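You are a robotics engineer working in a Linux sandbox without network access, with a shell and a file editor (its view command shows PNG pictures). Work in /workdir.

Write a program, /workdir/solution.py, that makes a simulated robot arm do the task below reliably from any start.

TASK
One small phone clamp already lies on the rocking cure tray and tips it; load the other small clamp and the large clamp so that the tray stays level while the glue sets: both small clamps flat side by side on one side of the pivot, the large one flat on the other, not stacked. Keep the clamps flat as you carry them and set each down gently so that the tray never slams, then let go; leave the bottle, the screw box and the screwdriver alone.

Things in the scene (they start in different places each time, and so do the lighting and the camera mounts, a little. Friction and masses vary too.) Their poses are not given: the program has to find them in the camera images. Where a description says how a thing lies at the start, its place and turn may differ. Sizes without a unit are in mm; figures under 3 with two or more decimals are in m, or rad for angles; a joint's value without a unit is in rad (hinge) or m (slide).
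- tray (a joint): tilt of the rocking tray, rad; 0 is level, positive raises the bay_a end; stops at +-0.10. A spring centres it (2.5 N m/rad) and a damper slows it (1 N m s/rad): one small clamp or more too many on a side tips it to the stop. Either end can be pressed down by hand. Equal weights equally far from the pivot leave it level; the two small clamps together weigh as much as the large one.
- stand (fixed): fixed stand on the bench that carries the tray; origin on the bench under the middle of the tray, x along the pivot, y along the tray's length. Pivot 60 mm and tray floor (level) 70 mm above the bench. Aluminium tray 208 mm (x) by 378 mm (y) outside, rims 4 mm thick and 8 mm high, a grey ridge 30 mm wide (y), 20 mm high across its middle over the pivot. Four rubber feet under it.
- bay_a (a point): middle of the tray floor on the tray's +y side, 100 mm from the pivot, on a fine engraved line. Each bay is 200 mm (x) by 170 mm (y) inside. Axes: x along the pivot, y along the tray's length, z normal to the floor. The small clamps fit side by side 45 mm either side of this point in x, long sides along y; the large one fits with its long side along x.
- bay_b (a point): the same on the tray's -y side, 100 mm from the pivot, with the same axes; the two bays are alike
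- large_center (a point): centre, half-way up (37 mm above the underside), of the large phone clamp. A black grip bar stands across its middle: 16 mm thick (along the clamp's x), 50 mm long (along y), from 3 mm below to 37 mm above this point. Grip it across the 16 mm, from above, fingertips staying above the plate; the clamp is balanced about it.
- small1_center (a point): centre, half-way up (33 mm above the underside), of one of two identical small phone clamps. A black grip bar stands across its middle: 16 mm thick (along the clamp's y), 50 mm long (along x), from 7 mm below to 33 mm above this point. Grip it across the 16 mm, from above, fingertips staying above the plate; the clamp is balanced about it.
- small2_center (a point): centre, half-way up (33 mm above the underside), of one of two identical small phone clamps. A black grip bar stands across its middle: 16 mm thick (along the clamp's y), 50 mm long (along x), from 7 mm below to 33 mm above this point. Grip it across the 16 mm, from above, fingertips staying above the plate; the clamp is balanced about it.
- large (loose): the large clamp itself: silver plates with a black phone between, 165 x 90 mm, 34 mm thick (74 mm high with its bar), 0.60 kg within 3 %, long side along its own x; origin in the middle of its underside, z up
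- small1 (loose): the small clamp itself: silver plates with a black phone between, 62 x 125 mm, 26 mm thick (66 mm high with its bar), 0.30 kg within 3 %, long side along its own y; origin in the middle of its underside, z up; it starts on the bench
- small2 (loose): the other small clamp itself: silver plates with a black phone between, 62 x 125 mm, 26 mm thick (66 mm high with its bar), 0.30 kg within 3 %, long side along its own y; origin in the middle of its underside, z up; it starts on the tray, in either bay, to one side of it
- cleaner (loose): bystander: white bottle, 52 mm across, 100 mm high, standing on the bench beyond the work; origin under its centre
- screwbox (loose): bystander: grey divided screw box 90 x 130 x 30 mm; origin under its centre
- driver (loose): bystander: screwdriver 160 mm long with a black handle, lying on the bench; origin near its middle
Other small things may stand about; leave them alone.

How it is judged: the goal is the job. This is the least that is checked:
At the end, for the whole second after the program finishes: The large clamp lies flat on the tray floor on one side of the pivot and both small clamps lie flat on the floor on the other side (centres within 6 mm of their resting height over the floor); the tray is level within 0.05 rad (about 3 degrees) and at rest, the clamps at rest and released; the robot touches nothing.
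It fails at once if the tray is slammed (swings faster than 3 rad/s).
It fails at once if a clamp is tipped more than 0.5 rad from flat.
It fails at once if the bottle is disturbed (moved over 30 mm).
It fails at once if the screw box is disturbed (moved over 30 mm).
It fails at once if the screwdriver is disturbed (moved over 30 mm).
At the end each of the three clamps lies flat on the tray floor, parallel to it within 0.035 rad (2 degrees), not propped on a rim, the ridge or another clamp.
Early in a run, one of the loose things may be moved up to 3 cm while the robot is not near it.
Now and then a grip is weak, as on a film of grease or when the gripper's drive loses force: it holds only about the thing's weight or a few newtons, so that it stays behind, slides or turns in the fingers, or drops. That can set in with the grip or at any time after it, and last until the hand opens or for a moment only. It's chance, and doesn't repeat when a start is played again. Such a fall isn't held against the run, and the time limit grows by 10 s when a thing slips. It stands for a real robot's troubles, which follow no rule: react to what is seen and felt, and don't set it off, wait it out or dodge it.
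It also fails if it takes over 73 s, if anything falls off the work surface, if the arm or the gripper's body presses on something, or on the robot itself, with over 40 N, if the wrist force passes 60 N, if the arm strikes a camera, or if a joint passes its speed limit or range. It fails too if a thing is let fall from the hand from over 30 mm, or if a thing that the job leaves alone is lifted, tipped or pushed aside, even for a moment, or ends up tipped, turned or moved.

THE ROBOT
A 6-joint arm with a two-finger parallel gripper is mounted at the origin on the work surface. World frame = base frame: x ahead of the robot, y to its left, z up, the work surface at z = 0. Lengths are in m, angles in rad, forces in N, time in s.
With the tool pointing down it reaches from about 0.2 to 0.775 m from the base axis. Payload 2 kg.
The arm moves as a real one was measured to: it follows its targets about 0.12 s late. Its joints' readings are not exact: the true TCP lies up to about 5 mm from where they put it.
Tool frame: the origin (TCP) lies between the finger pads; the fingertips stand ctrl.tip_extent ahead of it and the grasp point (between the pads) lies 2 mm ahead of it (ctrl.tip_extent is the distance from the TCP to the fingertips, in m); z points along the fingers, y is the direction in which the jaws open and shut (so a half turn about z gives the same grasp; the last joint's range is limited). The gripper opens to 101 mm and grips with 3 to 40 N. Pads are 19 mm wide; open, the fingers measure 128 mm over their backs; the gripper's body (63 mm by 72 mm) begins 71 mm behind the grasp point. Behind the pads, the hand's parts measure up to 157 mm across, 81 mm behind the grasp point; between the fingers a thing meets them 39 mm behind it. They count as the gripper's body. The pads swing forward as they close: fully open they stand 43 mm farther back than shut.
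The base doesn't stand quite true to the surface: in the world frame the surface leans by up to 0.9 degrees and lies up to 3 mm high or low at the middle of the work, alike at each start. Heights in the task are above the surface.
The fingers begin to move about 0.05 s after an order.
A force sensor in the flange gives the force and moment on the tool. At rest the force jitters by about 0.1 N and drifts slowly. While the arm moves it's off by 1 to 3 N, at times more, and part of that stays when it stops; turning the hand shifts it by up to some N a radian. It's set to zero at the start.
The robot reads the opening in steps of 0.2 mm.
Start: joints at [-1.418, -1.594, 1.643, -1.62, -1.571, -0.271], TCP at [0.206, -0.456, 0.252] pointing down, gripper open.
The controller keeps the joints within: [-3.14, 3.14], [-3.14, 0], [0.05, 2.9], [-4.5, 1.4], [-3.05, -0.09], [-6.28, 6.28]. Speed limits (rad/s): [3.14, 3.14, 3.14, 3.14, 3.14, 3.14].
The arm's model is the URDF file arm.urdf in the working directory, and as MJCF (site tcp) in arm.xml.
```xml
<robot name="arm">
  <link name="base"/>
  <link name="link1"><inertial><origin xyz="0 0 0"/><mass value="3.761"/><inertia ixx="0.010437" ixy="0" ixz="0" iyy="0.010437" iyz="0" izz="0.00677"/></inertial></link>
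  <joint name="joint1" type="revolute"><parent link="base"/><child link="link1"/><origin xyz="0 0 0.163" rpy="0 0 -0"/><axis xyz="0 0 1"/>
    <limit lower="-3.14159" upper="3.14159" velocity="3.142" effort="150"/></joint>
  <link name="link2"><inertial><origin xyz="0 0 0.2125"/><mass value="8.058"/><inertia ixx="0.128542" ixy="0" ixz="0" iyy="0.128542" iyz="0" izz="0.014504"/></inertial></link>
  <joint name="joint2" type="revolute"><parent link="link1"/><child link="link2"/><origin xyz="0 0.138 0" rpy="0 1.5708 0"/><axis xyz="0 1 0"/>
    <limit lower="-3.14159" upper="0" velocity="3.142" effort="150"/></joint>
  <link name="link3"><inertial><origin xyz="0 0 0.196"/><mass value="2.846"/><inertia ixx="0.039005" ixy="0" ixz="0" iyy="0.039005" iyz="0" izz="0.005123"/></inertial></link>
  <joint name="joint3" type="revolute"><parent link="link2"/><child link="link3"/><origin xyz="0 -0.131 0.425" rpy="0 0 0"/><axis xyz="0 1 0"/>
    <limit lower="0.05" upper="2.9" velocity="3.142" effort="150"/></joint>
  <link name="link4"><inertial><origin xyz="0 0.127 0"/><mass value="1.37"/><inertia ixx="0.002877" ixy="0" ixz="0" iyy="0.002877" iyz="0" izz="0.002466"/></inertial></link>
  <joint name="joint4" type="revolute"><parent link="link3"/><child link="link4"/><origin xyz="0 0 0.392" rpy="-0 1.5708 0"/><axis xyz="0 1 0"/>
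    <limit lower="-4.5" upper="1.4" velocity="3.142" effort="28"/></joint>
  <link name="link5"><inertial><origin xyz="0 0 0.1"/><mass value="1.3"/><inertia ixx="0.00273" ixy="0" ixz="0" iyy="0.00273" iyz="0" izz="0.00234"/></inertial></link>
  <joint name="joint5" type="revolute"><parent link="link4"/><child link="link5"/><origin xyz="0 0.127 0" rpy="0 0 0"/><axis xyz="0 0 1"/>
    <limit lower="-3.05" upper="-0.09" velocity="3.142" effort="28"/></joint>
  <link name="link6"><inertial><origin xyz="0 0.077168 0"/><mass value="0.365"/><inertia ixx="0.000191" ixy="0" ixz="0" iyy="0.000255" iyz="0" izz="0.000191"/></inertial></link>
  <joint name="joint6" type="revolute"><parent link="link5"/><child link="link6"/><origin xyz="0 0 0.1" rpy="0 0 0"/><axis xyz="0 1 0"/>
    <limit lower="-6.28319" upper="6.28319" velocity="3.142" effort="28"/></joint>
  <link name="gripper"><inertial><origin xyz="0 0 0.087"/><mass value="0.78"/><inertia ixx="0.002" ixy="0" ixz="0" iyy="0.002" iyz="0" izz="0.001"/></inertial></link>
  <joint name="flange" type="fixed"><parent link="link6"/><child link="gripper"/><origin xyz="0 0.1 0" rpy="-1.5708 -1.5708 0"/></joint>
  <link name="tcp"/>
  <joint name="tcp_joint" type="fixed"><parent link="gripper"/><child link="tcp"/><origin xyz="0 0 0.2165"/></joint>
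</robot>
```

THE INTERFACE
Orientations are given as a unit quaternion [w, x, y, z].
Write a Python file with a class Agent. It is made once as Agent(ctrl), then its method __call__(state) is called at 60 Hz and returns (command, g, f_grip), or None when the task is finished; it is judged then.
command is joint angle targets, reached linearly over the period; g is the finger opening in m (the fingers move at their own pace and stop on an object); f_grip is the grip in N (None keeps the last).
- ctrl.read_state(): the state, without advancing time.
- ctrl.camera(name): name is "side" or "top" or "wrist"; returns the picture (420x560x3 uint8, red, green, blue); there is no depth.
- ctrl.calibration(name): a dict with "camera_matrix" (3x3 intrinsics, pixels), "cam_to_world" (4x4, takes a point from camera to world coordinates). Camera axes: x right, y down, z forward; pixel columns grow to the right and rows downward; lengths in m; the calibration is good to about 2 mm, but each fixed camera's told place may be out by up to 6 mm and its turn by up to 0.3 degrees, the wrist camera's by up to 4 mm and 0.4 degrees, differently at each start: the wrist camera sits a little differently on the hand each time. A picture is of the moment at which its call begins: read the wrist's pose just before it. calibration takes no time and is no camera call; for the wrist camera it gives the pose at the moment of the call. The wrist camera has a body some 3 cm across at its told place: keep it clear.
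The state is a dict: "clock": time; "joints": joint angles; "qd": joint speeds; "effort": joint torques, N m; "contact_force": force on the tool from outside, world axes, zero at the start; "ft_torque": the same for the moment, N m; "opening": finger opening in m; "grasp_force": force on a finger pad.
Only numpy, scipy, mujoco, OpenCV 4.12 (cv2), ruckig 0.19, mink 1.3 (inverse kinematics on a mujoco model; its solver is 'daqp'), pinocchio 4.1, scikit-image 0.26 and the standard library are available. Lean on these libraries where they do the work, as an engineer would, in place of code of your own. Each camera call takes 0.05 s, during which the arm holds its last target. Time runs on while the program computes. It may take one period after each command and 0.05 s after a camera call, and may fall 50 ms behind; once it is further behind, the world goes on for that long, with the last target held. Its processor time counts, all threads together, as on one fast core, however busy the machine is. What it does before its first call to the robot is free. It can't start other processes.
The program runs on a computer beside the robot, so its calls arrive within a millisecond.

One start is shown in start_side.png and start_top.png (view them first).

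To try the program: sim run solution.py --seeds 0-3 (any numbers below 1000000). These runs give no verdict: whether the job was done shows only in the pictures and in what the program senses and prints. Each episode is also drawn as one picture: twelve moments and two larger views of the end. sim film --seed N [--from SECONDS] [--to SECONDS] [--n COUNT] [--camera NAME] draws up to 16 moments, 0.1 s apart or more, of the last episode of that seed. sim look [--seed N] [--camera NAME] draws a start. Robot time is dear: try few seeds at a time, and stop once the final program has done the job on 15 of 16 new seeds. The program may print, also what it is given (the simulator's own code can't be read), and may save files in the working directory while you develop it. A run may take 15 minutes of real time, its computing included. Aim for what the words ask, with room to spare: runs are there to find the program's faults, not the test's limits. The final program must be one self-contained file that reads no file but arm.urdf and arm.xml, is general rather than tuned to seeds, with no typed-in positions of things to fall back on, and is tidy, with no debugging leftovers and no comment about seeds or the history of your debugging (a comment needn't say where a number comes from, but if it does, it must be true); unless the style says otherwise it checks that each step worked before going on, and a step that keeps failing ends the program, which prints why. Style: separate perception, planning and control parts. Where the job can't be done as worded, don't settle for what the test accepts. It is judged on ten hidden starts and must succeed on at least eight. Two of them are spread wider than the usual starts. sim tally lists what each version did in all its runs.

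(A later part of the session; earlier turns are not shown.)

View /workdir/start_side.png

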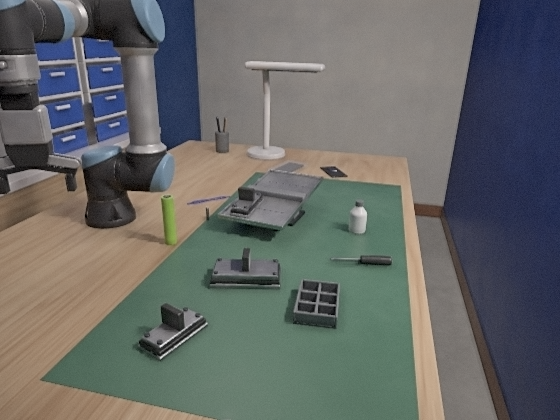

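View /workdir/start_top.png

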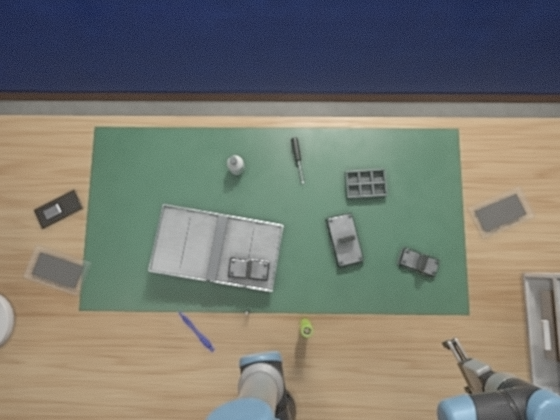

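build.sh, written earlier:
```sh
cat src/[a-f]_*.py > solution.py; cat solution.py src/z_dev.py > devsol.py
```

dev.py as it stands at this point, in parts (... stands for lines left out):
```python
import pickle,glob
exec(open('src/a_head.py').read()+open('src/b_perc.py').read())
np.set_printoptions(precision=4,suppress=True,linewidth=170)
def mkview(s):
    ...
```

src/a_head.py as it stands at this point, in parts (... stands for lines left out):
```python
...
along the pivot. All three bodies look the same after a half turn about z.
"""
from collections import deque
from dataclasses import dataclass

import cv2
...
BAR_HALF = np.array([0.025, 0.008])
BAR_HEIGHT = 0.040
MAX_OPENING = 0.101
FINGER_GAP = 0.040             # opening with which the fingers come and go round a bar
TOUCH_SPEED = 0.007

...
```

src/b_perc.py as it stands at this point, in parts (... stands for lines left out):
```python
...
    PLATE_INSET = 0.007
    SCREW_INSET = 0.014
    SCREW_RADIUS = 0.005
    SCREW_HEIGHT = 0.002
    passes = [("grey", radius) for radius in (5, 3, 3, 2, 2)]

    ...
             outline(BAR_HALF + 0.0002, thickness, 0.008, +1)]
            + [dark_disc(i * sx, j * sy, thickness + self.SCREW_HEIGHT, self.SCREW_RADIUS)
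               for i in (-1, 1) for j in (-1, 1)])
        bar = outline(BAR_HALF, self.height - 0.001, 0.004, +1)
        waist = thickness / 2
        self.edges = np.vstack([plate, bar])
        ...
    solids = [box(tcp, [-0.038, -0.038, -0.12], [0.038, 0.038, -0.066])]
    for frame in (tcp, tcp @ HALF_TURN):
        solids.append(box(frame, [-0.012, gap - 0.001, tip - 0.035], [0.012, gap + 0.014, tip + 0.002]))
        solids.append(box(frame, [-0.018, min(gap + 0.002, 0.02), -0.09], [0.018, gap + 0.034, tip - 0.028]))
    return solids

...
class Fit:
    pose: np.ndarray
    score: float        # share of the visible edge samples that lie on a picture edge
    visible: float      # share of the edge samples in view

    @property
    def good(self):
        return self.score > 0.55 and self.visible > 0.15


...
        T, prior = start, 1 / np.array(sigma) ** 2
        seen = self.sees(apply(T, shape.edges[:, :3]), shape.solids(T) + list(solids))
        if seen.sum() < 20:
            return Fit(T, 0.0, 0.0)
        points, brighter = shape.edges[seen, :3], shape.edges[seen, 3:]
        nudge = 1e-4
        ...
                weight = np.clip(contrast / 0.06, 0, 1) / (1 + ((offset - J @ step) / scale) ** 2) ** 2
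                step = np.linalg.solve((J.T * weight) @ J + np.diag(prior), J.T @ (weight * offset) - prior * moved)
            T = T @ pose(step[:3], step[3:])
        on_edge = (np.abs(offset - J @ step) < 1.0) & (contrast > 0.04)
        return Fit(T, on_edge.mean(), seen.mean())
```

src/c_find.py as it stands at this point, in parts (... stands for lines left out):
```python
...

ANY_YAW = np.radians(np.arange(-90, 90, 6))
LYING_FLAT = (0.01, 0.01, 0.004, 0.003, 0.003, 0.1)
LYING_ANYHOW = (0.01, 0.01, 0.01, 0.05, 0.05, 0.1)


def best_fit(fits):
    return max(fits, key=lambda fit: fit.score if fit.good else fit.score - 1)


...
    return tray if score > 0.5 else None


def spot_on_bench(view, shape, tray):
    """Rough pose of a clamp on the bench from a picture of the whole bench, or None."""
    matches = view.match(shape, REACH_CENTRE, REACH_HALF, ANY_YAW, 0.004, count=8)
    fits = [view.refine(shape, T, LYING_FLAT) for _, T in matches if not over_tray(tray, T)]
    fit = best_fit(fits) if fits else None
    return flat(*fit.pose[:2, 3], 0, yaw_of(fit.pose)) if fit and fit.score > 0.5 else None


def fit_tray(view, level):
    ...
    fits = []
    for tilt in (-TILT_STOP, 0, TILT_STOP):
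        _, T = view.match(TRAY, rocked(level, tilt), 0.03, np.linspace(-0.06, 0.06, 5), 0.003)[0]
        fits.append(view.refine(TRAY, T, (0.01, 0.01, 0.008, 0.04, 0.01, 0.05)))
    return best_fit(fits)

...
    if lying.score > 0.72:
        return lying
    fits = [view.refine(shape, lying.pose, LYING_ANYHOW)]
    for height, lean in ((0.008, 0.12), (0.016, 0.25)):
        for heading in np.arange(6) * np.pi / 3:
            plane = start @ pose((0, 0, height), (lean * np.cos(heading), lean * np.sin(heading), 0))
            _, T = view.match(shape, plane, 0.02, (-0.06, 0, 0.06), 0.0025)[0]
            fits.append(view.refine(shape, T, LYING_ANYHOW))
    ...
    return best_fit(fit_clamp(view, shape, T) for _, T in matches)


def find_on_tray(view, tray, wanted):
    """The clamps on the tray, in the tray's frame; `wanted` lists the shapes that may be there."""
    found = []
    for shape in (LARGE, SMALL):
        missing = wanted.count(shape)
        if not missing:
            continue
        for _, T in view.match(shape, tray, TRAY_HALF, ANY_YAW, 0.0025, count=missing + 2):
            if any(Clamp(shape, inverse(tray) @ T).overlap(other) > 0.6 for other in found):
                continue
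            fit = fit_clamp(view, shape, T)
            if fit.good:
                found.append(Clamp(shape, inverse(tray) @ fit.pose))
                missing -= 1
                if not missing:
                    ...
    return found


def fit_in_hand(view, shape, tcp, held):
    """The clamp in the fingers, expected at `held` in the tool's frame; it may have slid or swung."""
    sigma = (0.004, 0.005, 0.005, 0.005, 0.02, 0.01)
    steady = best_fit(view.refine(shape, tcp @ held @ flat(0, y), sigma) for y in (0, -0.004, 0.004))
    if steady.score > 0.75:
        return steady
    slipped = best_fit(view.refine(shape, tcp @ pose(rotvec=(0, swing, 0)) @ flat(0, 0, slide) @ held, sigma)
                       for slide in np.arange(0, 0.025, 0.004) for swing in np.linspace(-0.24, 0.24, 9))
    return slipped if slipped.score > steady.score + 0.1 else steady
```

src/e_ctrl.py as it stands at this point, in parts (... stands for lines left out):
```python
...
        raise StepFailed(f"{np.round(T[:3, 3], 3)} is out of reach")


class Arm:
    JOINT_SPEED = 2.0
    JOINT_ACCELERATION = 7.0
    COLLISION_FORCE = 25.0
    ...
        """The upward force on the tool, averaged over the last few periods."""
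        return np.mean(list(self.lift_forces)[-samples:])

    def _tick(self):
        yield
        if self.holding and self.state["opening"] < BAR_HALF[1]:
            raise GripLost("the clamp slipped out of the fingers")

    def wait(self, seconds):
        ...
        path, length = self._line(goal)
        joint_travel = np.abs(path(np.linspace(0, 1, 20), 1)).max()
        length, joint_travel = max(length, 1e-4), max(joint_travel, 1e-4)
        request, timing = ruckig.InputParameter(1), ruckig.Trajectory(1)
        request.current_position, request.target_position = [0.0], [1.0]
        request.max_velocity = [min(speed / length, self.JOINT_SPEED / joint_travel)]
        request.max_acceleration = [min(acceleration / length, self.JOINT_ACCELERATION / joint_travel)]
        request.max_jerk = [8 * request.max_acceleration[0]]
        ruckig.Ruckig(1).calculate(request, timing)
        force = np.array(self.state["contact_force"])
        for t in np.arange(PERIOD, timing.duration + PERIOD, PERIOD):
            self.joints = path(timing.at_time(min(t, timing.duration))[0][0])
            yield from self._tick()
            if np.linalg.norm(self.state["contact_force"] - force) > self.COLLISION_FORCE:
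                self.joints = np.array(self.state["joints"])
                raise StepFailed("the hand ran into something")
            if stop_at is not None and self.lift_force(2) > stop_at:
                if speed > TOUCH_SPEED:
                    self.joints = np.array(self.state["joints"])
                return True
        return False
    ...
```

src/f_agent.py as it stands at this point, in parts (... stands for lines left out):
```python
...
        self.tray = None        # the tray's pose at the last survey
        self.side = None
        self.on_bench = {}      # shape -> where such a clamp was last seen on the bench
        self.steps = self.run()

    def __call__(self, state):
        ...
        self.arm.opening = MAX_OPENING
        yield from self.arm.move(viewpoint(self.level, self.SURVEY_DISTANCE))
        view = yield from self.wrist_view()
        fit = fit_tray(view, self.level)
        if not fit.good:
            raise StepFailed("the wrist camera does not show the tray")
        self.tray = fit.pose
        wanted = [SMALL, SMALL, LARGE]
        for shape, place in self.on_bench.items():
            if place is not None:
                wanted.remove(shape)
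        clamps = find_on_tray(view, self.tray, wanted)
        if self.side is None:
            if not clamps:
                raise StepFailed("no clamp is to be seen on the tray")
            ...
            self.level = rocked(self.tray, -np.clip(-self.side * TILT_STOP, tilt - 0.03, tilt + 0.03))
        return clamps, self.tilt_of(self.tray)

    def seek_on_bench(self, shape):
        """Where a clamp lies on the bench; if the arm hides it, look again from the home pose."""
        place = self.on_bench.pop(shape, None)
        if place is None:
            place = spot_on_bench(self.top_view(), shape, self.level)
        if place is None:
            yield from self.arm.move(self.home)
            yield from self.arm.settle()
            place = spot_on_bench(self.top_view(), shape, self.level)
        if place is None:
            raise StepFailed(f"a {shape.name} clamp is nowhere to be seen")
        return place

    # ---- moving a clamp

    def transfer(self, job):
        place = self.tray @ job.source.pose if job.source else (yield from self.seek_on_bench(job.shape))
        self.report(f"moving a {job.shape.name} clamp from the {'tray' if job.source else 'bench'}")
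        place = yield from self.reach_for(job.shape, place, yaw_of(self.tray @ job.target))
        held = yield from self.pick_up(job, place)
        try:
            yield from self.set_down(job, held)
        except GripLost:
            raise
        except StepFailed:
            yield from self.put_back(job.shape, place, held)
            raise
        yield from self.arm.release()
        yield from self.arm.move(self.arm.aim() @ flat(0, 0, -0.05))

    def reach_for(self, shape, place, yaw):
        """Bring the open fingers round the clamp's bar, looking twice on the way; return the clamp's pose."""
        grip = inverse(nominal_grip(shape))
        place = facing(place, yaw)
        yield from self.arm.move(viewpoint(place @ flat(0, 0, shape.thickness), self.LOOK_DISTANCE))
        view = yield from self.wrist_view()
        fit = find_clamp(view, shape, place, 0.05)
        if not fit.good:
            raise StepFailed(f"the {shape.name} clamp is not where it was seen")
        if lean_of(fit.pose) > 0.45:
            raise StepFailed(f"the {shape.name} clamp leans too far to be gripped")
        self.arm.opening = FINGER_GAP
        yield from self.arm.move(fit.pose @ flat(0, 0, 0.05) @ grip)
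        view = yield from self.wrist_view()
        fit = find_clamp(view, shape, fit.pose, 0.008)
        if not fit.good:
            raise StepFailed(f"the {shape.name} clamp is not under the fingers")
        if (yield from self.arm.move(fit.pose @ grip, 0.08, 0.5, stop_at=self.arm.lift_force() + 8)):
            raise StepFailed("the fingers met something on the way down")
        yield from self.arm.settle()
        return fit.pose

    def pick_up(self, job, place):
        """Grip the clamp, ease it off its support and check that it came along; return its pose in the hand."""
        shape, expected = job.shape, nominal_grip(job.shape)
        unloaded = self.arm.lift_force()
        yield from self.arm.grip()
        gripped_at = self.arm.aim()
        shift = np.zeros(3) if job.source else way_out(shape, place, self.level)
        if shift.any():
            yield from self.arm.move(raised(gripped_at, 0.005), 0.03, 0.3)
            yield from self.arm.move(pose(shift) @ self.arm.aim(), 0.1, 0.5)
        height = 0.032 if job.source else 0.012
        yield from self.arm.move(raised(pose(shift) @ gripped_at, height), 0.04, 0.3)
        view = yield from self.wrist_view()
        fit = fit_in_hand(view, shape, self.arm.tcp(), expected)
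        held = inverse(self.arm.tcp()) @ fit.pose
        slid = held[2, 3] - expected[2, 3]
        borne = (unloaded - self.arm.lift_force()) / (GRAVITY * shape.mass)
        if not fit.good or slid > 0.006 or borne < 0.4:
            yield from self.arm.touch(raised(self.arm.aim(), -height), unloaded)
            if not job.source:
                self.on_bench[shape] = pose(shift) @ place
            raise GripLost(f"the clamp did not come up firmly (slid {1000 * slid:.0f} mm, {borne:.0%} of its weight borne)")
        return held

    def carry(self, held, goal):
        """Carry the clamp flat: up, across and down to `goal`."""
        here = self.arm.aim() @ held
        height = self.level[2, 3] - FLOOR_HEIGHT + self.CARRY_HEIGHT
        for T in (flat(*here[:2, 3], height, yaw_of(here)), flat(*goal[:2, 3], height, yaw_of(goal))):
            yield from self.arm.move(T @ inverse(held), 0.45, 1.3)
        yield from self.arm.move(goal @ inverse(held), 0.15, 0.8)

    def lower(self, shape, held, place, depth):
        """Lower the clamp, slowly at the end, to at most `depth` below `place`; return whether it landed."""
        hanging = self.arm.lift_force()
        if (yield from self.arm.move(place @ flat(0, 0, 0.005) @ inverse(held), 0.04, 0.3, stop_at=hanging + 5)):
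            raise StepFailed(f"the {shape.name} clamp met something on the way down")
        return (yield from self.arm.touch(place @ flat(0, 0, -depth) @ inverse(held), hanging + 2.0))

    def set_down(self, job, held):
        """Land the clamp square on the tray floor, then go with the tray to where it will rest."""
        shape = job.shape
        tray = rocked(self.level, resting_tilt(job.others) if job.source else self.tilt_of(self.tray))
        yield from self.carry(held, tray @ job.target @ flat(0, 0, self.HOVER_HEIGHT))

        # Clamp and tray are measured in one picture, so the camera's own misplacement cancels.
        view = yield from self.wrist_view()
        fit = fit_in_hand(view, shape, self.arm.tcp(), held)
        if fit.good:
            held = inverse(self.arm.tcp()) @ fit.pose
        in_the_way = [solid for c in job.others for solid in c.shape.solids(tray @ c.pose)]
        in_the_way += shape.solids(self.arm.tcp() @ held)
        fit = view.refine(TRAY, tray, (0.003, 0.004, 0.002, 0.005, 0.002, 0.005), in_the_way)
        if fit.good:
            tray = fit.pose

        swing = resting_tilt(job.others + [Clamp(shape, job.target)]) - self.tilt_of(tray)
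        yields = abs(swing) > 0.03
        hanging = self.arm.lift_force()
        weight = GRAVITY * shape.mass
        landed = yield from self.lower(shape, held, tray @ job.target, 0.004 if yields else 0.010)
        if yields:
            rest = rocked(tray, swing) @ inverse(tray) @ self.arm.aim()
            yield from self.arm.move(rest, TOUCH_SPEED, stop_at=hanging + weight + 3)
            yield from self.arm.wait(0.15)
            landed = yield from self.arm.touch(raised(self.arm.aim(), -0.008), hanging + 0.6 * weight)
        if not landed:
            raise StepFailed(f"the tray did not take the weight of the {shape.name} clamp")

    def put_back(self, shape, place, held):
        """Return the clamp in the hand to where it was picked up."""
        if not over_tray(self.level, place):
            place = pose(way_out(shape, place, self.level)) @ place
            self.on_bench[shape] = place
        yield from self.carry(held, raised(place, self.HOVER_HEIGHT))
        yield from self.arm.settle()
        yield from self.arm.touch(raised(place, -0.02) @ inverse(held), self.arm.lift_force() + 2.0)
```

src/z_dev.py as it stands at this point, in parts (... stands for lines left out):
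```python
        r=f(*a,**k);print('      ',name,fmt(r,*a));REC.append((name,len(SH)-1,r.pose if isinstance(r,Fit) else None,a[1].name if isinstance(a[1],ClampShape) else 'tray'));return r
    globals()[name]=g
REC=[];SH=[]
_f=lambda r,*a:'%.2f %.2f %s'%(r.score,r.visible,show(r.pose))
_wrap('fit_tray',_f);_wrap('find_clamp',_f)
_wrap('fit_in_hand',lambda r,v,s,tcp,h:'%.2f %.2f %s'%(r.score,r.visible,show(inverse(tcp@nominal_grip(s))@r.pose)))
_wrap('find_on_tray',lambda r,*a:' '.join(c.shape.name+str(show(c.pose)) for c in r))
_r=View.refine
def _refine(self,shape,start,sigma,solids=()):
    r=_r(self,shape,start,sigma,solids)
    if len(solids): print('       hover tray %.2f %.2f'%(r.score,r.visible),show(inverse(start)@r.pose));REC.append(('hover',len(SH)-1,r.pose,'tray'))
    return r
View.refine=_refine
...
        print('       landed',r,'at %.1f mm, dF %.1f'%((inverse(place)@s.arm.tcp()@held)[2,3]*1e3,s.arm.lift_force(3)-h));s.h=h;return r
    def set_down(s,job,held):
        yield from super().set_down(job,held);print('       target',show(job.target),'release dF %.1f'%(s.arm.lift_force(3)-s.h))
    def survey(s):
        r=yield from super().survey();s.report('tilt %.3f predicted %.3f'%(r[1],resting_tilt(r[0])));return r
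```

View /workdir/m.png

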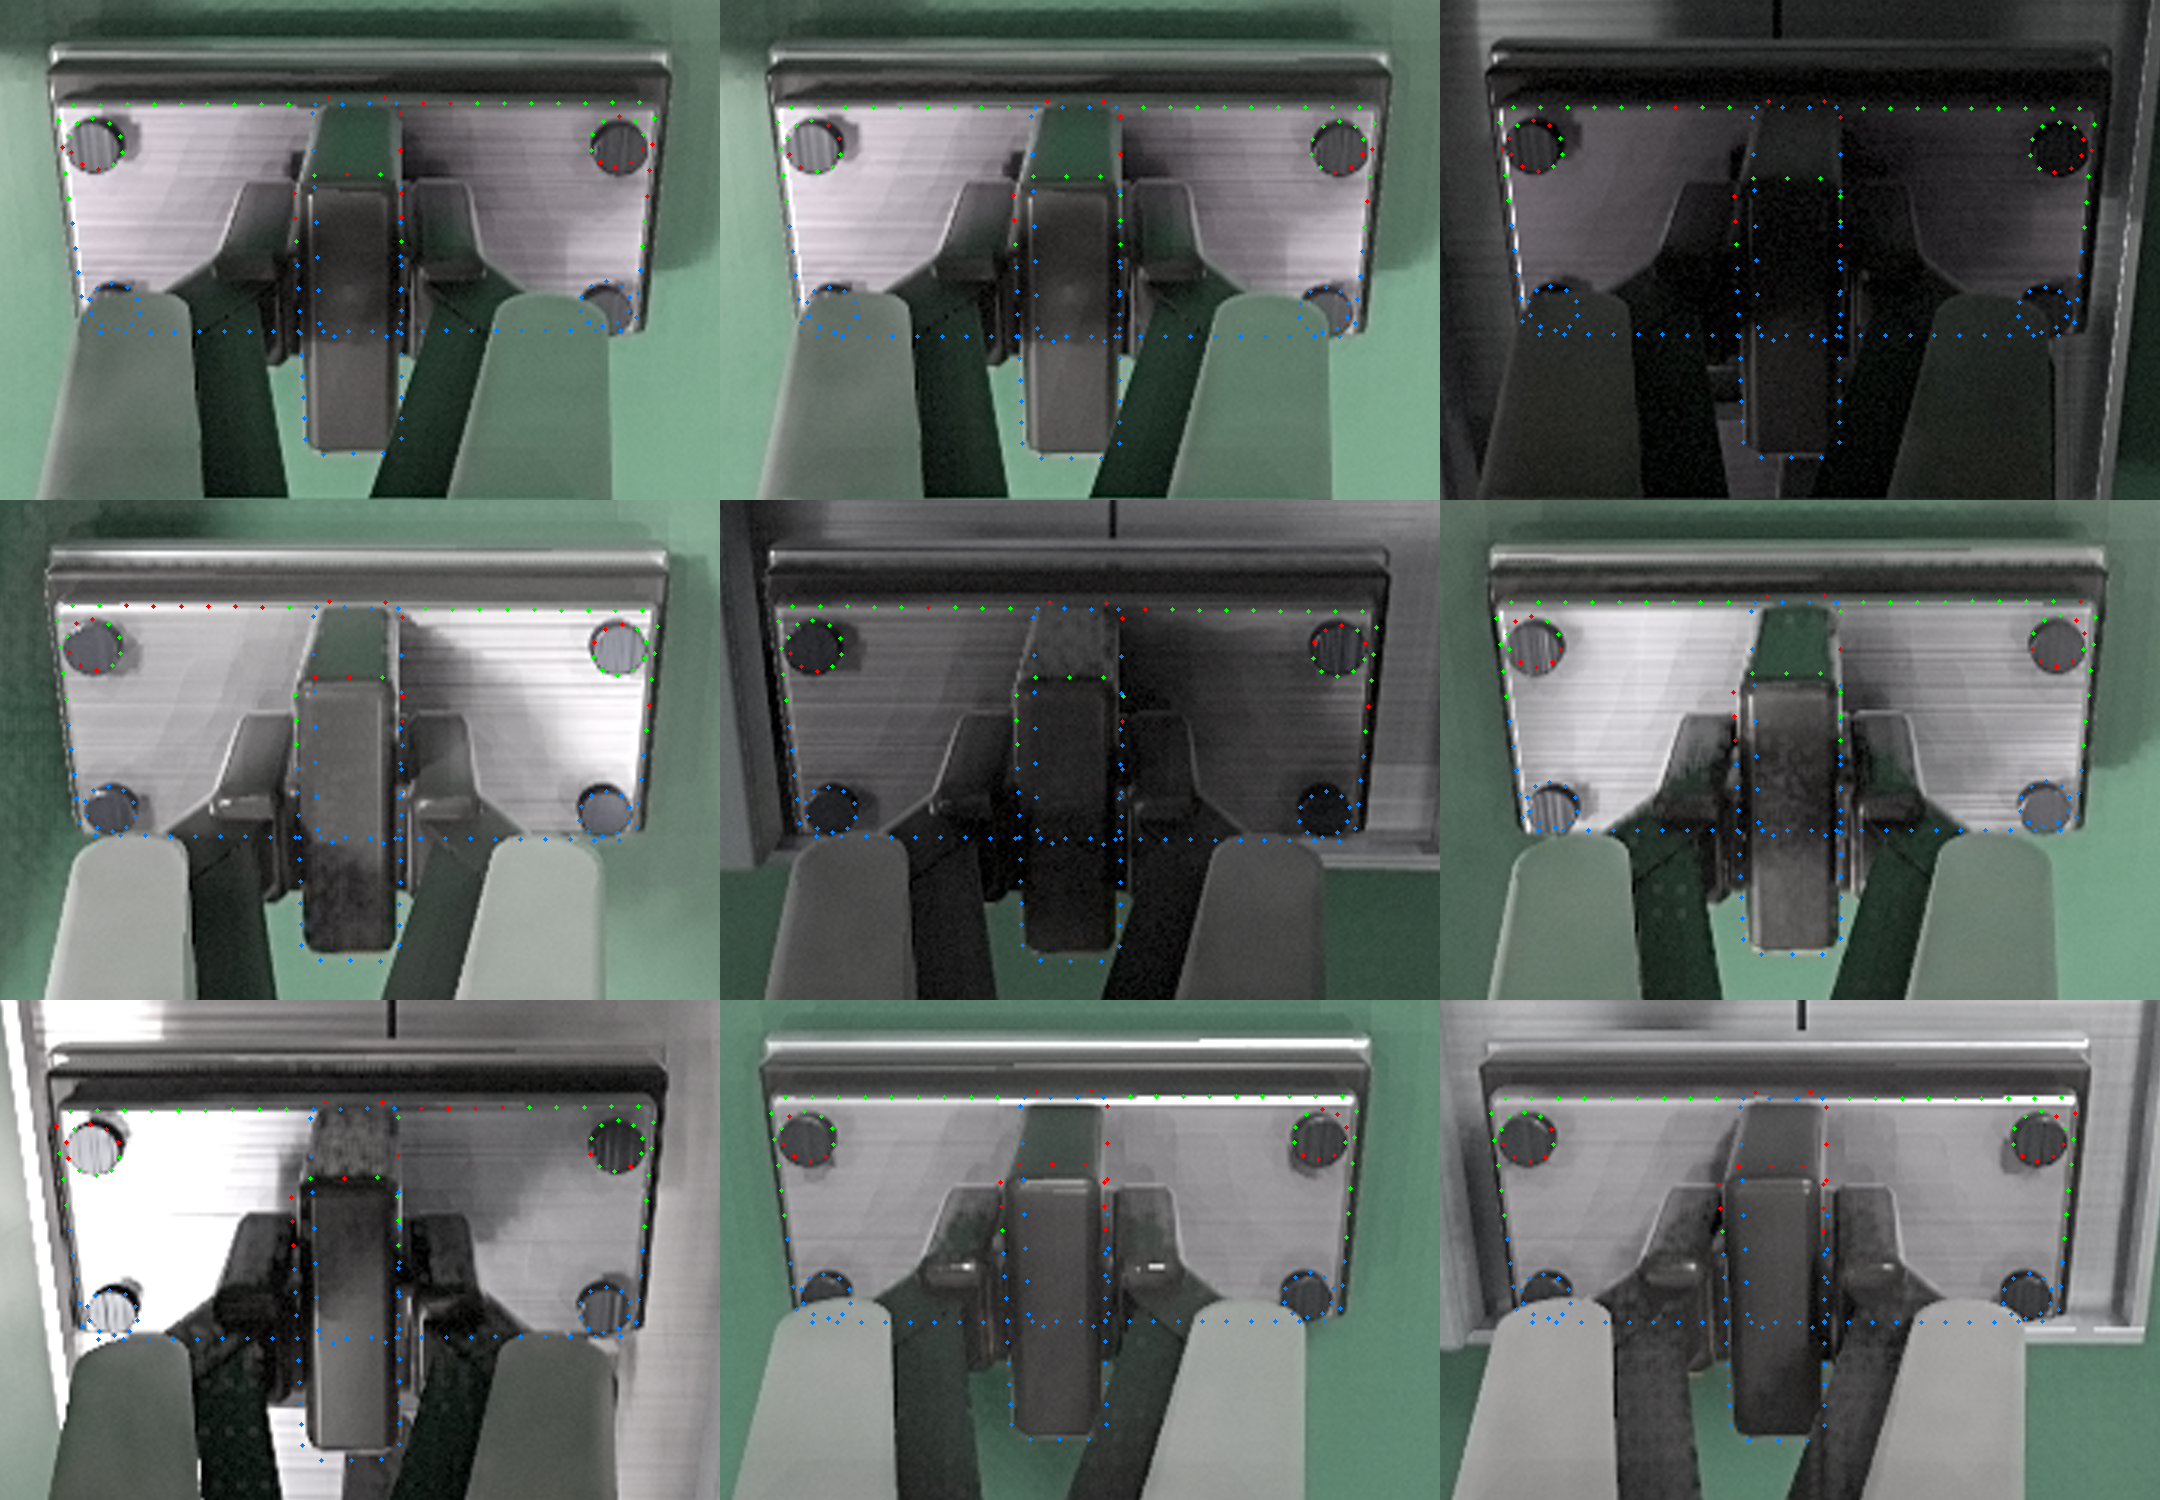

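```bash
cd /workdir; cat > ed.py <<'E'
def sub(p,*pairs):
    s=open(p).read()
    for a,b in zip(pairs[::2],pairs[1::2]):
        assert s.count(a)==1,(p,a,s.count(a))
        s=s.replace(a,b)
    open(p,'w').write(s)
E
python3 - <<'E'
from ed import sub
sub('src/a_head.py','FINGER_GAP = 0.040','FINGER_GAP = 0.036')
sub('src/b_perc.py',
'SCREW_HEIGHT = 0.002','SCREW_HEIGHT = 0.003',
'bar = outline(BAR_HALF, self.height','bar = outline(BAR_HALF - (0.001, 0), self.height',
'[-0.018, min(gap + 0.002, 0.02), -0.09], [0.018, gap + 0.034, tip - 0.028]','[-0.014, min(gap + 0.002, 0.02), -0.09], [0.014, gap + 0.034, tip - 0.034]',
'''    visible: float      # share of the edge samples in view
''','',
'self.score > 0.55 and self.visible > 0.15','self.score > 0.55',
'Fit(T, 0.0, 0.0)','Fit(T, 0.0)',
'''        on_edge = (np.abs(offset - J @ step) < 1.0) & (contrast > 0.04)
        return Fit(T, on_edge.mean(), seen.mean())''','''        millimetre = 0.001 * self.K[0, 0] / np.linalg.norm(T[:3, 3] - self.eye)
        on_edge = (np.abs(offset - J @ step) < np.clip(millimetre, 1.0, 1.5)) & (contrast > 0.04)
        return Fit(T, on_edge.sum() / max(seen.sum(), 50))''')
sub('src/c_find.py',
'max(fits, key=lambda fit: fit.score if fit.good else fit.score - 1)','max(fits, key=lambda fit: fit.score)',
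'''def spot_on_bench(view, shape, tray):
    """Rough pose of a clamp on the bench from a picture of the whole bench, or None."""
    matches = view.match(shape, REACH_CENTRE, REACH_HALF, ANY_YAW, 0.004, count=8)
    fits = [view.refine(shape, T, LYING_FLAT) for _, T in matches if not over_tray(tray, T)]
    fit = best_fit(fits) if fits else None
    return flat(*fit.pose[:2, 3], 0, yaw_of(fit.pose)) if fit and fit.score > 0.5 else None
''','''def spot_on_bench(view, shape, tray, doubted=()):
    """Rough pose of a clamp on the bench from a picture of the whole bench, or None.

    `doubted` lists places where a closer look found nothing; they are taken only for want of others.
    """
    matches = view.match(shape, REACH_CENTRE, REACH_HALF, ANY_YAW, 0.004, count=8)
    fits = [view.refine(shape, T, LYING_FLAT) for _, T in matches if not over_tray(tray, T)]
    fits = [fit for fit in fits if fit.score > 0.45]
    fresh = [fit for fit in fits if all(np.linalg.norm(fit.pose[:2, 3] - T[:2, 3]) > 0.03 for T in doubted)]
    if not fits:
        return None
    T = best_fit(fresh or fits).pose
    return flat(*T[:2, 3], 0, yaw_of(T))
''',
'''    for height, lean in ((0.008, 0.12), (0.016, 0.25)):
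        for heading in np.arange(6) * np.pi / 3:
''','''    for height, lean, headings in ((0.008, 0.12, 6), (0.018, 0.27, 8), (0.030, 0.0, 1)):
        for heading in np.arange(headings) * 2 * np.pi / headings:
''',
'''def find_on_tray(view, tray, wanted):
    """The clamps on the tray, in the tray's frame; `wanted` lists the shapes that may be there."""
''','''def find_on_tray(view, tray, wanted):
    """The clamps on the tray; `wanted` lists the shapes that may be there."""
''',
'Clamp(shape, inverse(tray) @ T).overlap','Clamp(shape, T).overlap','Clamp(shape, inverse(tray) @ fit.pose)','Clamp(shape, fit.pose)',
'''def fit_in_hand(''','''def fit_loaded_tray(view, level, wanted):
    """The tray's pose, and the clamps on it in its own frame, from a wrist picture of all of it."""
    tray = fit_tray(view, level).pose
    clamps = find_on_tray(view, tray, wanted)
    in_the_way = [solid for c in clamps for solid in c.shape.solids(c.pose)]
    fit = view.refine(TRAY, tray, TRAY_ANYHOW, in_the_way)
    if not fit.good:
        raise StepFailed("the wrist camera does not show the tray")
    return fit.pose, [Clamp(c.shape, inverse(fit.pose) @ c.pose) for c in clamps]


def fit_in_hand(''',
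'(0.01, 0.01, 0.008, 0.04, 0.01, 0.05)','TRAY_ANYHOW',
'LYING_ANYHOW = (0.01, 0.01, 0.01, 0.05, 0.05, 0.1)\n','''LYING_ANYHOW = (0.01, 0.01, 0.01, 0.05, 0.05, 0.1)
TRAY_ANYHOW = (0.01, 0.01, 0.008, 0.04, 0.01, 0.05)
TRAY_AS_SURVEYED = (0.003, 0.004, 0.002, 0.005, 0.002, 0.005)
IN_HAND = (0.004, 0.005, 0.005, 0.005, 0.02, 0.01)
''',
'''    sigma = (0.004, 0.005, 0.005, 0.005, 0.02, 0.01)
''','','flat(0, y), sigma)','flat(0, y), IN_HAND)','@ held, sigma)','@ held, IN_HAND)','steady.score > 0.75','steady.score > 0.8',
'np.arange(0, 0.025, 0.004)','np.arange(0, 0.029, 0.004)')
sub('src/e_ctrl.py',
'''        request, timing = ruckig.InputParameter(1), ruckig.Trajectory(1)
        request.current_position, request.target_position = [0.0], [1.0]
        request.max_velocity = [min(speed / length, self.JOINT_SPEED / joint_travel)]
        request.max_acceleration = [min(acceleration / length, self.JOINT_ACCELERATION / joint_travel)]
        request.max_jerk = [8 * request.max_acceleration[0]]
        ruckig.Ruckig(1).calculate(request, timing)
''','''        shares = progress(min(speed / length, self.JOINT_SPEED / joint_travel),
                          min(acceleration / length, self.JOINT_ACCELERATION / joint_travel))
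''',
'''        for t in np.arange(PERIOD, timing.duration + PERIOD, PERIOD):
            self.joints = path(timing.at_time(min(t, timing.duration))[0][0])
''','''        for share in shares:
            self.joints = path(share)
''',
'''                self.joints = np.array(self.state["joints"])
                raise StepFailed''','''                self._halt()
                raise StepFailed''',
'''                    self.joints = np.array(self.state["joints"])
''','''                    self._halt()
''',
'''    def _tick(self):
        yield
        if self.holding and self.state["opening"] < BAR_HALF[1]:
''','''    def _halt(self):
        """Aim where the arm is now, so that it does not go on to catch up with its target."""
        self.joints = np.array(self.state["joints"])

    def _tick(self):
        yield
        if self.holding and self.state["opening"] < 1.4 * BAR_HALF[1]:
            self._halt()
''',
'''class Arm:
''','''def progress(speed, acceleration):
    """A jerk-limited run from 0 to 1, sampled once a period."""
    request, timing = ruckig.InputParameter(1), ruckig.Trajectory(1)
    request.current_position, request.target_position = [0.0], [1.0]
    request.max_velocity, request.max_acceleration = [speed], [acceleration]
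    for ramp_time in (0.127, 0.139, 0.151):     # ruckig can fail right on the border between two profile types
        request.max_jerk = [acceleration / ramp_time]
        with suppress(ruckig.RuckigError):
            ruckig.Ruckig(1).calculate(request, timing)
            times = np.arange(PERIOD, timing.duration, PERIOD)
            return [timing.at_time(t)[0][0] for t in times] + [1.0]
    raise StepFailed("no speed profile was found for a move")


class Arm:
''')
sub('src/a_head.py','from dataclasses','from contextlib import suppress\nfrom dataclasses')
s=open('src/f_agent.py').read()
a=s.index('        fit = fit_tray(view, self.level)');b=s.index('        if self.side is None:')
s=s[:a]+'''        wanted = [SMALL, SMALL, LARGE]
        for shape, place in self.on_bench.items():
            if place is not None:
                wanted.remove(shape)
        self.tray, clamps = fit_loaded_tray(view, self.level, wanted)
'''+s[b:]
a=s.index('    def seek_on_bench')
s=s[:a]+'''    def seek_on_bench(self, shape):
        """Where a clamp lies on the bench; if the arm may be hiding it, look from the home pose."""
        place = self.on_bench.pop(shape, None)
        if place is None and not self.doubted[shape]:
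            place = spot_on_bench(self.top_view(), shape, self.level)
        if place is None:
            yield from self.arm.move(self.home)
            yield from self.arm.settle()
            place = spot_on_bench(self.top_view(), shape, self.level, self.doubted[shape])
        if place is None:
            raise StepFailed(f"a {shape.name} clamp is nowhere to be seen")
        return place

    def look_in_hand(self, shape):
        """Measure how the clamp sits in the fingers; return the picture."""
        view = yield from self.wrist_view()
        fit = fit_in_hand(view, shape, self.arm.tcp(), self.held)
        if fit.good:
            self.held = inverse(self.arm.tcp()) @ fit.pose
        return view

    # ---- moving a clamp

    def transfer(self, job):
        place = self.tray @ job.source.pose if job.source else (yield from self.seek_on_bench(job.shape))
        self.report(f"moving a {job.shape.name} clamp from the {'tray' if job.source else 'bench'}")
        self.arm.check_reach(viewpoint(self.tray @ job.target, self.LOOK_DISTANCE))
        place = yield from self.reach_for(job.shape, place, yaw_of(self.tray @ job.target))
        place = yield from self.pick_up(job, place)
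        try:
            yield from self.set_down(job)
        except GripLost:
            raise
        except StepFailed:
            yield from self.put_back(job, place)
            raise
        yield from self.arm.release()
        yield from self.arm.move(self.arm.aim() @ flat(0, 0, -0.05))

    def reach_for(self, shape, place, yaw):
        """Bring the open fingers round the clamp's bar, looking twice on the way; return the clamp's pose."""
        grip = inverse(nominal_grip(shape))
        place = facing(place, yaw)
        yield from self.arm.move(viewpoint(place @ flat(0, 0, shape.thickness), self.LOOK_DISTANCE))
        view = yield from self.wrist_view()
        fit = find_clamp(view, shape, place, 0.05)
        if not fit.good:
            self.doubted[shape].append(place)
            raise StepFailed(f"the {shape.name} clamp is not where it was seen")
        self.arm.opening = FINGER_GAP
        yield from self.arm.move(fit.pose @ flat(0, 0, 0.05) @ grip)
        view = yield from self.wrist_view()
        fit = find_clamp(view, shape, fit.pose, 0.008)
        if not fit.good:
            raise StepFailed(f"the {shape.name} clamp is not under the fingers")
        if (yield from self.arm.move(fit.pose @ grip, 0.06, 0.5, stop_at=self.arm.lift_force() + 6)):
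            raise StepFailed("the fingers met something on the way down")
        yield from self.arm.settle()
        return fit.pose

    def pick_up(self, job, place):
        """Grip the clamp, ease it off its support and check that it came along; return the place below it."""
        shape = job.shape
        unloaded = self.arm.lift_force()
        yield from self.arm.grip()
        self.held = nominal_grip(shape)
        shift = np.zeros(3) if job.source else way_out(shape, place, self.level)
        if shift.any():
            yield from self.move_clamp(raised(place, 0.005), 0.03, 0.3)
            place = pose(shift) @ place
            yield from self.move_clamp(raised(place, 0.005), 0.1, 0.5)
        # A tray that is relieved of a clamp follows it up a little way.
        yield from self.move_clamp(raised(place, 0.032 if job.source else 0.012), 0.04, 0.3)
        yield from self.look_in_hand(shape)
        slid = self.held[2, 3] - nominal_grip(shape)[2, 3]
        borne = (unloaded - self.arm.lift_force()) / (GRAVITY * shape.mass)
        if slid > 0.006 or borne < 0.4:
            yield from self.arm.touch(place @ inverse(nominal_grip(shape)), unloaded - 0.5)
            if not job.source:
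                self.on_bench[shape] = place
            raise GripLost(f"the clamp did not come up firmly: it slid {1000 * slid:.0f} mm "
                           f"and the hand bore {borne:.0%} of its weight")
        return place

    def move_clamp(self, goal, speed, acceleration, stop_at=None):
        return (yield from self.arm.move(goal @ inverse(self.held), speed, acceleration, stop_at))

    def carry(self, shape, goal):
        """Carry the clamp flat: up, across and, after checking that it still hangs as it did, down to `goal`."""
        height = self.level[2, 3] - FLOOR_HEIGHT + self.CARRY_HEIGHT
        for T in (self.arm.aim() @ self.held, goal):
            yield from self.move_clamp(flat(*T[:2, 3], height, yaw_of(T)), 0.45, 1.3)
        yield from self.look_in_hand(shape)
        yield from self.move_clamp(goal, 0.15, 0.8)

    def line_up(self, job, tray):
        """Measure the held clamp and the tray in one picture, so that the camera's own misplacement cancels."""
        view = yield from self.look_in_hand(job.shape)
        in_the_way = [solid for c in job.others for solid in c.shape.solids(tray @ c.pose)]
        in_the_way += job.shape.solids(self.arm.tcp() @ self.held)
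        fit = view.refine(TRAY, tray, TRAY_AS_SURVEYED, in_the_way)
        return fit.pose if fit.good else tray

    def land(self, job, tray):
        """Lower the clamp square onto the floor and go with the tray to where it will rest.

        Returns whether the tray has taken the clamp's weight.
        """
        place = tray @ job.target
        swing = resting_tilt(job.others + [Clamp(job.shape, job.target)]) - self.tilt_of(tray)
        hanging, weight = self.arm.lift_force(), GRAVITY * job.shape.mass
        if (yield from self.move_clamp(place @ flat(0, 0, 0.005), 0.04, 0.3, stop_at=hanging + weight + 2)):
            return False
        gives_way = abs(swing) > 0.03
        depth = 0.004 if gives_way else 0.010
        landed = yield from self.arm.touch(place @ flat(0, 0, -depth) @ inverse(self.held), hanging + 2)
        if not gives_way:
            return landed
        at_rest = rocked(tray, swing) @ inverse(tray) @ self.arm.aim()
        yield from self.arm.move(at_rest, TOUCH_SPEED, stop_at=hanging + weight + 3)
        yield from self.arm.wait(0.15)
        return (yield from self.arm.touch(raised(self.arm.aim(), -0.008), hanging + 0.6 * weight))

    def set_down(self, job):
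        tray = rocked(self.level, resting_tilt(job.others)) if job.source else self.tray
        hover = tray @ job.target @ flat(0, 0, self.HOVER_HEIGHT)
        yield from self.carry(job.shape, hover)
        for _ in range(2):
            seen = yield from self.line_up(job, tray)
            if (yield from self.land(job, seen)):
                return
            yield from self.look_in_hand(job.shape)
            yield from self.move_clamp(hover, 0.04, 0.3)
        raise StepFailed(f"the {job.shape.name} clamp did not land on the tray floor")

    def put_back(self, job, place):
        """Return the clamp in the hand to where it was picked up."""
        yield from self.carry(job.shape, raised(place, self.HOVER_HEIGHT))
        yield from self.arm.settle()
        yield from self.arm.touch(raised(place, -0.02) @ inverse(self.held), self.arm.lift_force() + 2)
        if not job.source:
            self.on_bench[job.shape] = place
'''
s=s.replace('''        self.steps = self.run()''','''        self.doubted = {SMALL: [], LARGE: []}   # places where a close look showed no such clamp
        self.held = None        # pose of the gripped clamp in the tool's frame
        self.steps = self.run()''')
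s=s.replace('''        self.arm.check_reach(viewpoint(self.tray @ job.target, self.LOOK_DISTANCE))
''','')
open('src/f_agent.py','w').write(s)
s=open('src/z_dev.py').read()
s=s.replace("'%.2f %.2f %s'%(r.score,r.visible,","'%.2f %s'%(r.score,").replace("%.2f %.2f'%(r.score,r.visible)","%.2f'%r.score").replace("if len(solids):","if sigma is TRAY_AS_SURVEYED:")
s=s.replace("_wrap('fit_tray',_f);","_wrap('fit_tray',_f);_wrap('spot_on_bench',lambda r,*a:None if r is None else show(r));")
s=s.replace("_wrap('find_on_tray',lambda r,*a:' '.join(c.shape.name+str(show(c.pose)) for c in r))","_wrap('fit_loaded_tray',lambda r,*a:str(show(r[0]))+' '.join(c.shape.name+str(show(c.pose)) for c in r[1]))")
a=s.index('    def lower');b=s.index('    def survey')
s=s[:a]+'''    def land(s,job,tray):
        h=s.arm.lift_force();r=yield from super().land(job,tray)
        print('       land',r,'target',show(job.target),'z %.1f dF %.1f'%((inverse(tray@job.target)@s.arm.tcp()@s.held)[2,3]*1e3,s.arm.lift_force(3)-h));return r
'''+s[b:]
open('src/z_dev.py','w').write(s)
E
sh build.sh; cat > t7.py <<'E'
from dev import *
exec(open('src/c_find.py').read()+open('src/d_plan.py').read()+open('src/e_ctrl.py').read())
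import time
r=np.random.default_rng(0);mx=0
for i in range(20000):
    L=10**r.uniform(-4,0);v=r.choice([.007,.04,.15,.55]);p=progress(max(v/L,.3),r.choice([.3,1.6])/L);assert p[-1]==1 and min(np.diff([0]+p))>-1e-9
print('ruckig ok')
for f in sorted(glob.glob('d/r*.pkl')):
    l,sh,rec=pickle.load(open(f,'rb'));print(f)
    for n,j,T,nm in rec:
        s=sh[j];v=mkview(s);sp={'small':SMALL,'large':LARGE}.get(nm);t=time.time()
        if n=='fit_in_hand':
            g=fit_in_hand(v,sp,s['tcp'],nominal_grip(sp));print('  hand',nm,'%.2f'%g.score,show(inverse(s['tcp']@nominal_grip(sp))@g.pose),'%.2f'%(time.time()-t))
            g=fit_in_hand(v,sp,s['tcp'],flat(0,0,-.013)@pose(rotvec=(0,.1,0))@nominal_grip(sp));print('     from wrong start %.2f'%g.score,show(inverse(s['tcp']@nominal_grip(sp))@g.pose))
        if n=='fit_tray':
            lv=flat(*T[:3,3],yaw_of(T));tr,cl=fit_loaded_tray(v,lv,[SMALL,SMALL,LARGE]);print('  tray',show(tr),[(c.shape.name,show(c.pose)[:3]) for c in cl],'%.2f'%(time.time()-t))
E
python3 t7.py
```

```text
ruckig ok
d/r0.4342.pkl
  tray [630.4658 113.835   71.4569  -0.0138  -0.096   -0.0939] [('small', array([ -43.2683, -110.3484,   -0.9904]))] 1.12
  hand small 0.82 [ 0.6363 -1.4931 -0.2723 -0.0132 -0.0001  0.0079] 0.01
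     from wrong start 0.83 [-0.3627 -1.5044 -0.2572  0.02   -0.      0.0063]
  tray [630.4186 113.868   71.4179  -0.0133  -0.0968  -0.0939] [('small', array([ -43.3496, -110.1572,   -0.8426]))] 1.01
  hand small 0.85 [ 0.0424 -1.6602  0.836  -0.0033 -0.0002 -0.0001] 0.01
     from wrong start 0.84 [-1.1482 -1.4253  0.1241  0.03    0.0007  0.0032]
  hand small 0.87 [-0.8468 -1.4122 -0.1887  0.0152  0.0006 -0.0002] 0.01
     from wrong start 0.87 [-1.086  -1.4072 -0.2287  0.0206  0.0001 -0.0002]
  tray [630.3802 113.886   71.3351  -0.0131  -0.0965  -0.0939] [('small', array([  46.4466, -105.6213,   -0.5034])), ('small', array([ -43.2935, -110.2668,   -0.8181]))] 0.57
  hand large 0.86 [-0.1223 -1.6833 -0.383  -0.0051 -0.0001  0.0007] 0.01
     from wrong start 0.88 [-1.4373 -1.6473 -0.1405  0.0277  0.0002  0.0005]
  hand large 0.79 [ 0.4114 -3.8046  4.17    0.0083 -0.0003  0.0006] 0.27
     from wrong start 0.86 [ 2.0686 -0.2178  3.1438 -0.0371  0.0001  0.0003]
  tray [630.5426 114.6274  71.4816  -0.0012  -0.0013  -0.0933] [('large', array([ -0.8625, 110.1719,  -3.5886])), ('small', array([  46.341 , -105.5384,   -0.15  ])), ('small', array([ -43.3359, -110.007 ,   -0.7542]))] 0.29
d/r0.4357.pkl
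  tray [511.8623 180.8926  72.4856  -0.0202  -0.0926  -0.1699] [('small', array([ 52.8667, -91.911 ,   2.3762]))] 0.83
  hand small 0.70 [-0.5421 -0.9561 -0.4587 -0.0011  0.0001 -0.0058] 0.27
     from wrong start 0.83 [-1.1667 -0.9058 -0.6609  0.0268  0.0008 -0.0086]
  hand small 0.75 [-0.6414 -1.0526 -0.2206  0.0003  0.0003 -0.0053] 0.35
     from wrong start 0.87 [-1.7084 -1.0377 -0.1427  0.0347  0.0003 -0.0056]
  tray [511.7166 180.9171  72.3177  -0.0216  -0.0917  -0.1707] [('small', array([ 52.8822, -92.0478,   1.7627])), ('small', array([-40.9411, -93.601 ,  -1.0818]))] 1.02
  hand large 0.83 [-1.0685 -1.5356 -0.6516  0.0064  0.0001  0.0028] 0.02
     from wrong start 0.84 [-1.937  -1.5071 -0.3309  0.0288 -0.      0.0019]
  hand large 0.81 [-1.2475 -1.5845 -0.7163  0.0168 -0.0002  0.0039] 0.02
     from wrong start 0.81 [-1.9406 -1.5614 -0.4864  0.0274  0.0001  0.001 ]
  tray [512.0754 182.0003  72.3761  -0.0036   0.0112  -0.1701] [('large', array([-0.1472, 93.2777, -2.6218])), ('small', array([ 52.6497, -92.7212,   1.5682])), ('small', array([-40.301 , -93.3576,   0.3487]))] 0.24
d/r0.4417.pkl
  tray [443.9117 172.3705  73.528    0.013    0.0923  -0.1957] [('large', array([-48.5411,  89.8999,   8.6588]))] 0.81
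  hand small 0.74 [ 0.4751 -1.5138  0.4176  0.0141 -0.0004  0.0041] 0.26
     from wrong start 0.78 [-0.0792 -1.1413 -0.7888  0.0175  0.      0.0037]
  hand small 0.75 [-1.2459 -1.8221 -0.8974  0.0067 -0.001   0.0053] 0.29
     from wrong start 0.81 [-2.1567 -1.8283 -0.8078  0.037  -0.0014  0.0059]
  tray [443.7675 172.2918  73.4554   0.0157   0.0911  -0.1961] [('large', array([-58.0407, 101.3052,  -6.4255])), ('small', array([ 42.1097, 107.3387,  -3.7819]))] 0.51
  hand large 0.91 [ 0.4815 -1.4593 -0.8474 -0.0077  0.001  -0.0006] 0.01
     from wrong start 0.90 [ 1.4304 -1.413  -1.1381 -0.0302  0.0012 -0.0009]
  hand large 0.77 [ 0.8068 -3.4096  2.3681 -0.0017  0.0008 -0.0039] 0.25
     from wrong start 0.75 [-2.4726 -0.3809  2.7494  0.079  -0.0001 -0.0026]
  tray [443.527  171.1017  73.869   -0.0015  -0.0144  -0.1955] [('large', array([   0.9479, -105.9442,   -0.8099])), ('small', array([ 42.3125, 106.811 ,  -2.0578])), ('small', array([-47.0011, 105.5173,  -5.1327]))] 0.20
d/r0.4559.pkl
  tray [568.2068 306.4839  70.988   -0.0236  -0.0941  -0.1913] [('small', array([ 44.3257, -97.4503,  -1.2614])), ('small', array([ 44.1758, -98.3292,   6.5104]))] 1.40
  hand small 0.74 [ 0.5121  0.7912 -4.1469 -0.0023 -0.0008  0.0054] 0.41
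     from wrong start 0.77 [ 3.4484  0.9428 -4.7808 -0.0936 -0.0005  0.006 ]
  hand small 0.80 [ 0.245   0.9107 -4.1273 -0.0005 -0.0002  0.002 ] 0.02
     from wrong start 0.82 [-0.3535  1.0138 -4.8721  0.0099 -0.0001  0.0019]
  tray [568.1656 306.5405  70.9732  -0.0243  -0.0942  -0.1912] [('small', array([-44.3125, -97.789 ,  -0.2122])), ('small', array([ 44.123 , -97.0205,  -0.1456]))] 1.08
  hand large 0.84 [-0.4344  1.3607 -0.364   0.0021 -0.0002 -0.0047] 0.01
     from wrong start 0.89 [-1.4656  1.4043 -0.0278  0.0286 -0.0004 -0.0049]
  hand large 0.88 [-0.8606  1.0689  0.0124  0.0035 -0.0017  0.0037] 0.02
     from wrong start 0.89 [-1.7112  1.1435  0.1378  0.025  -0.      0.0047]
  tray [568.4295 307.5283  71.062   -0.0034   0.0117  -0.1913] [('large', array([-0.1203, 99.4906, -2.423 ])), ('small', array([-44.3962, -97.626 ,   0.058 ])), ('small', array([ 44.1374, -96.2867,   2.0754]))] 0.26
```

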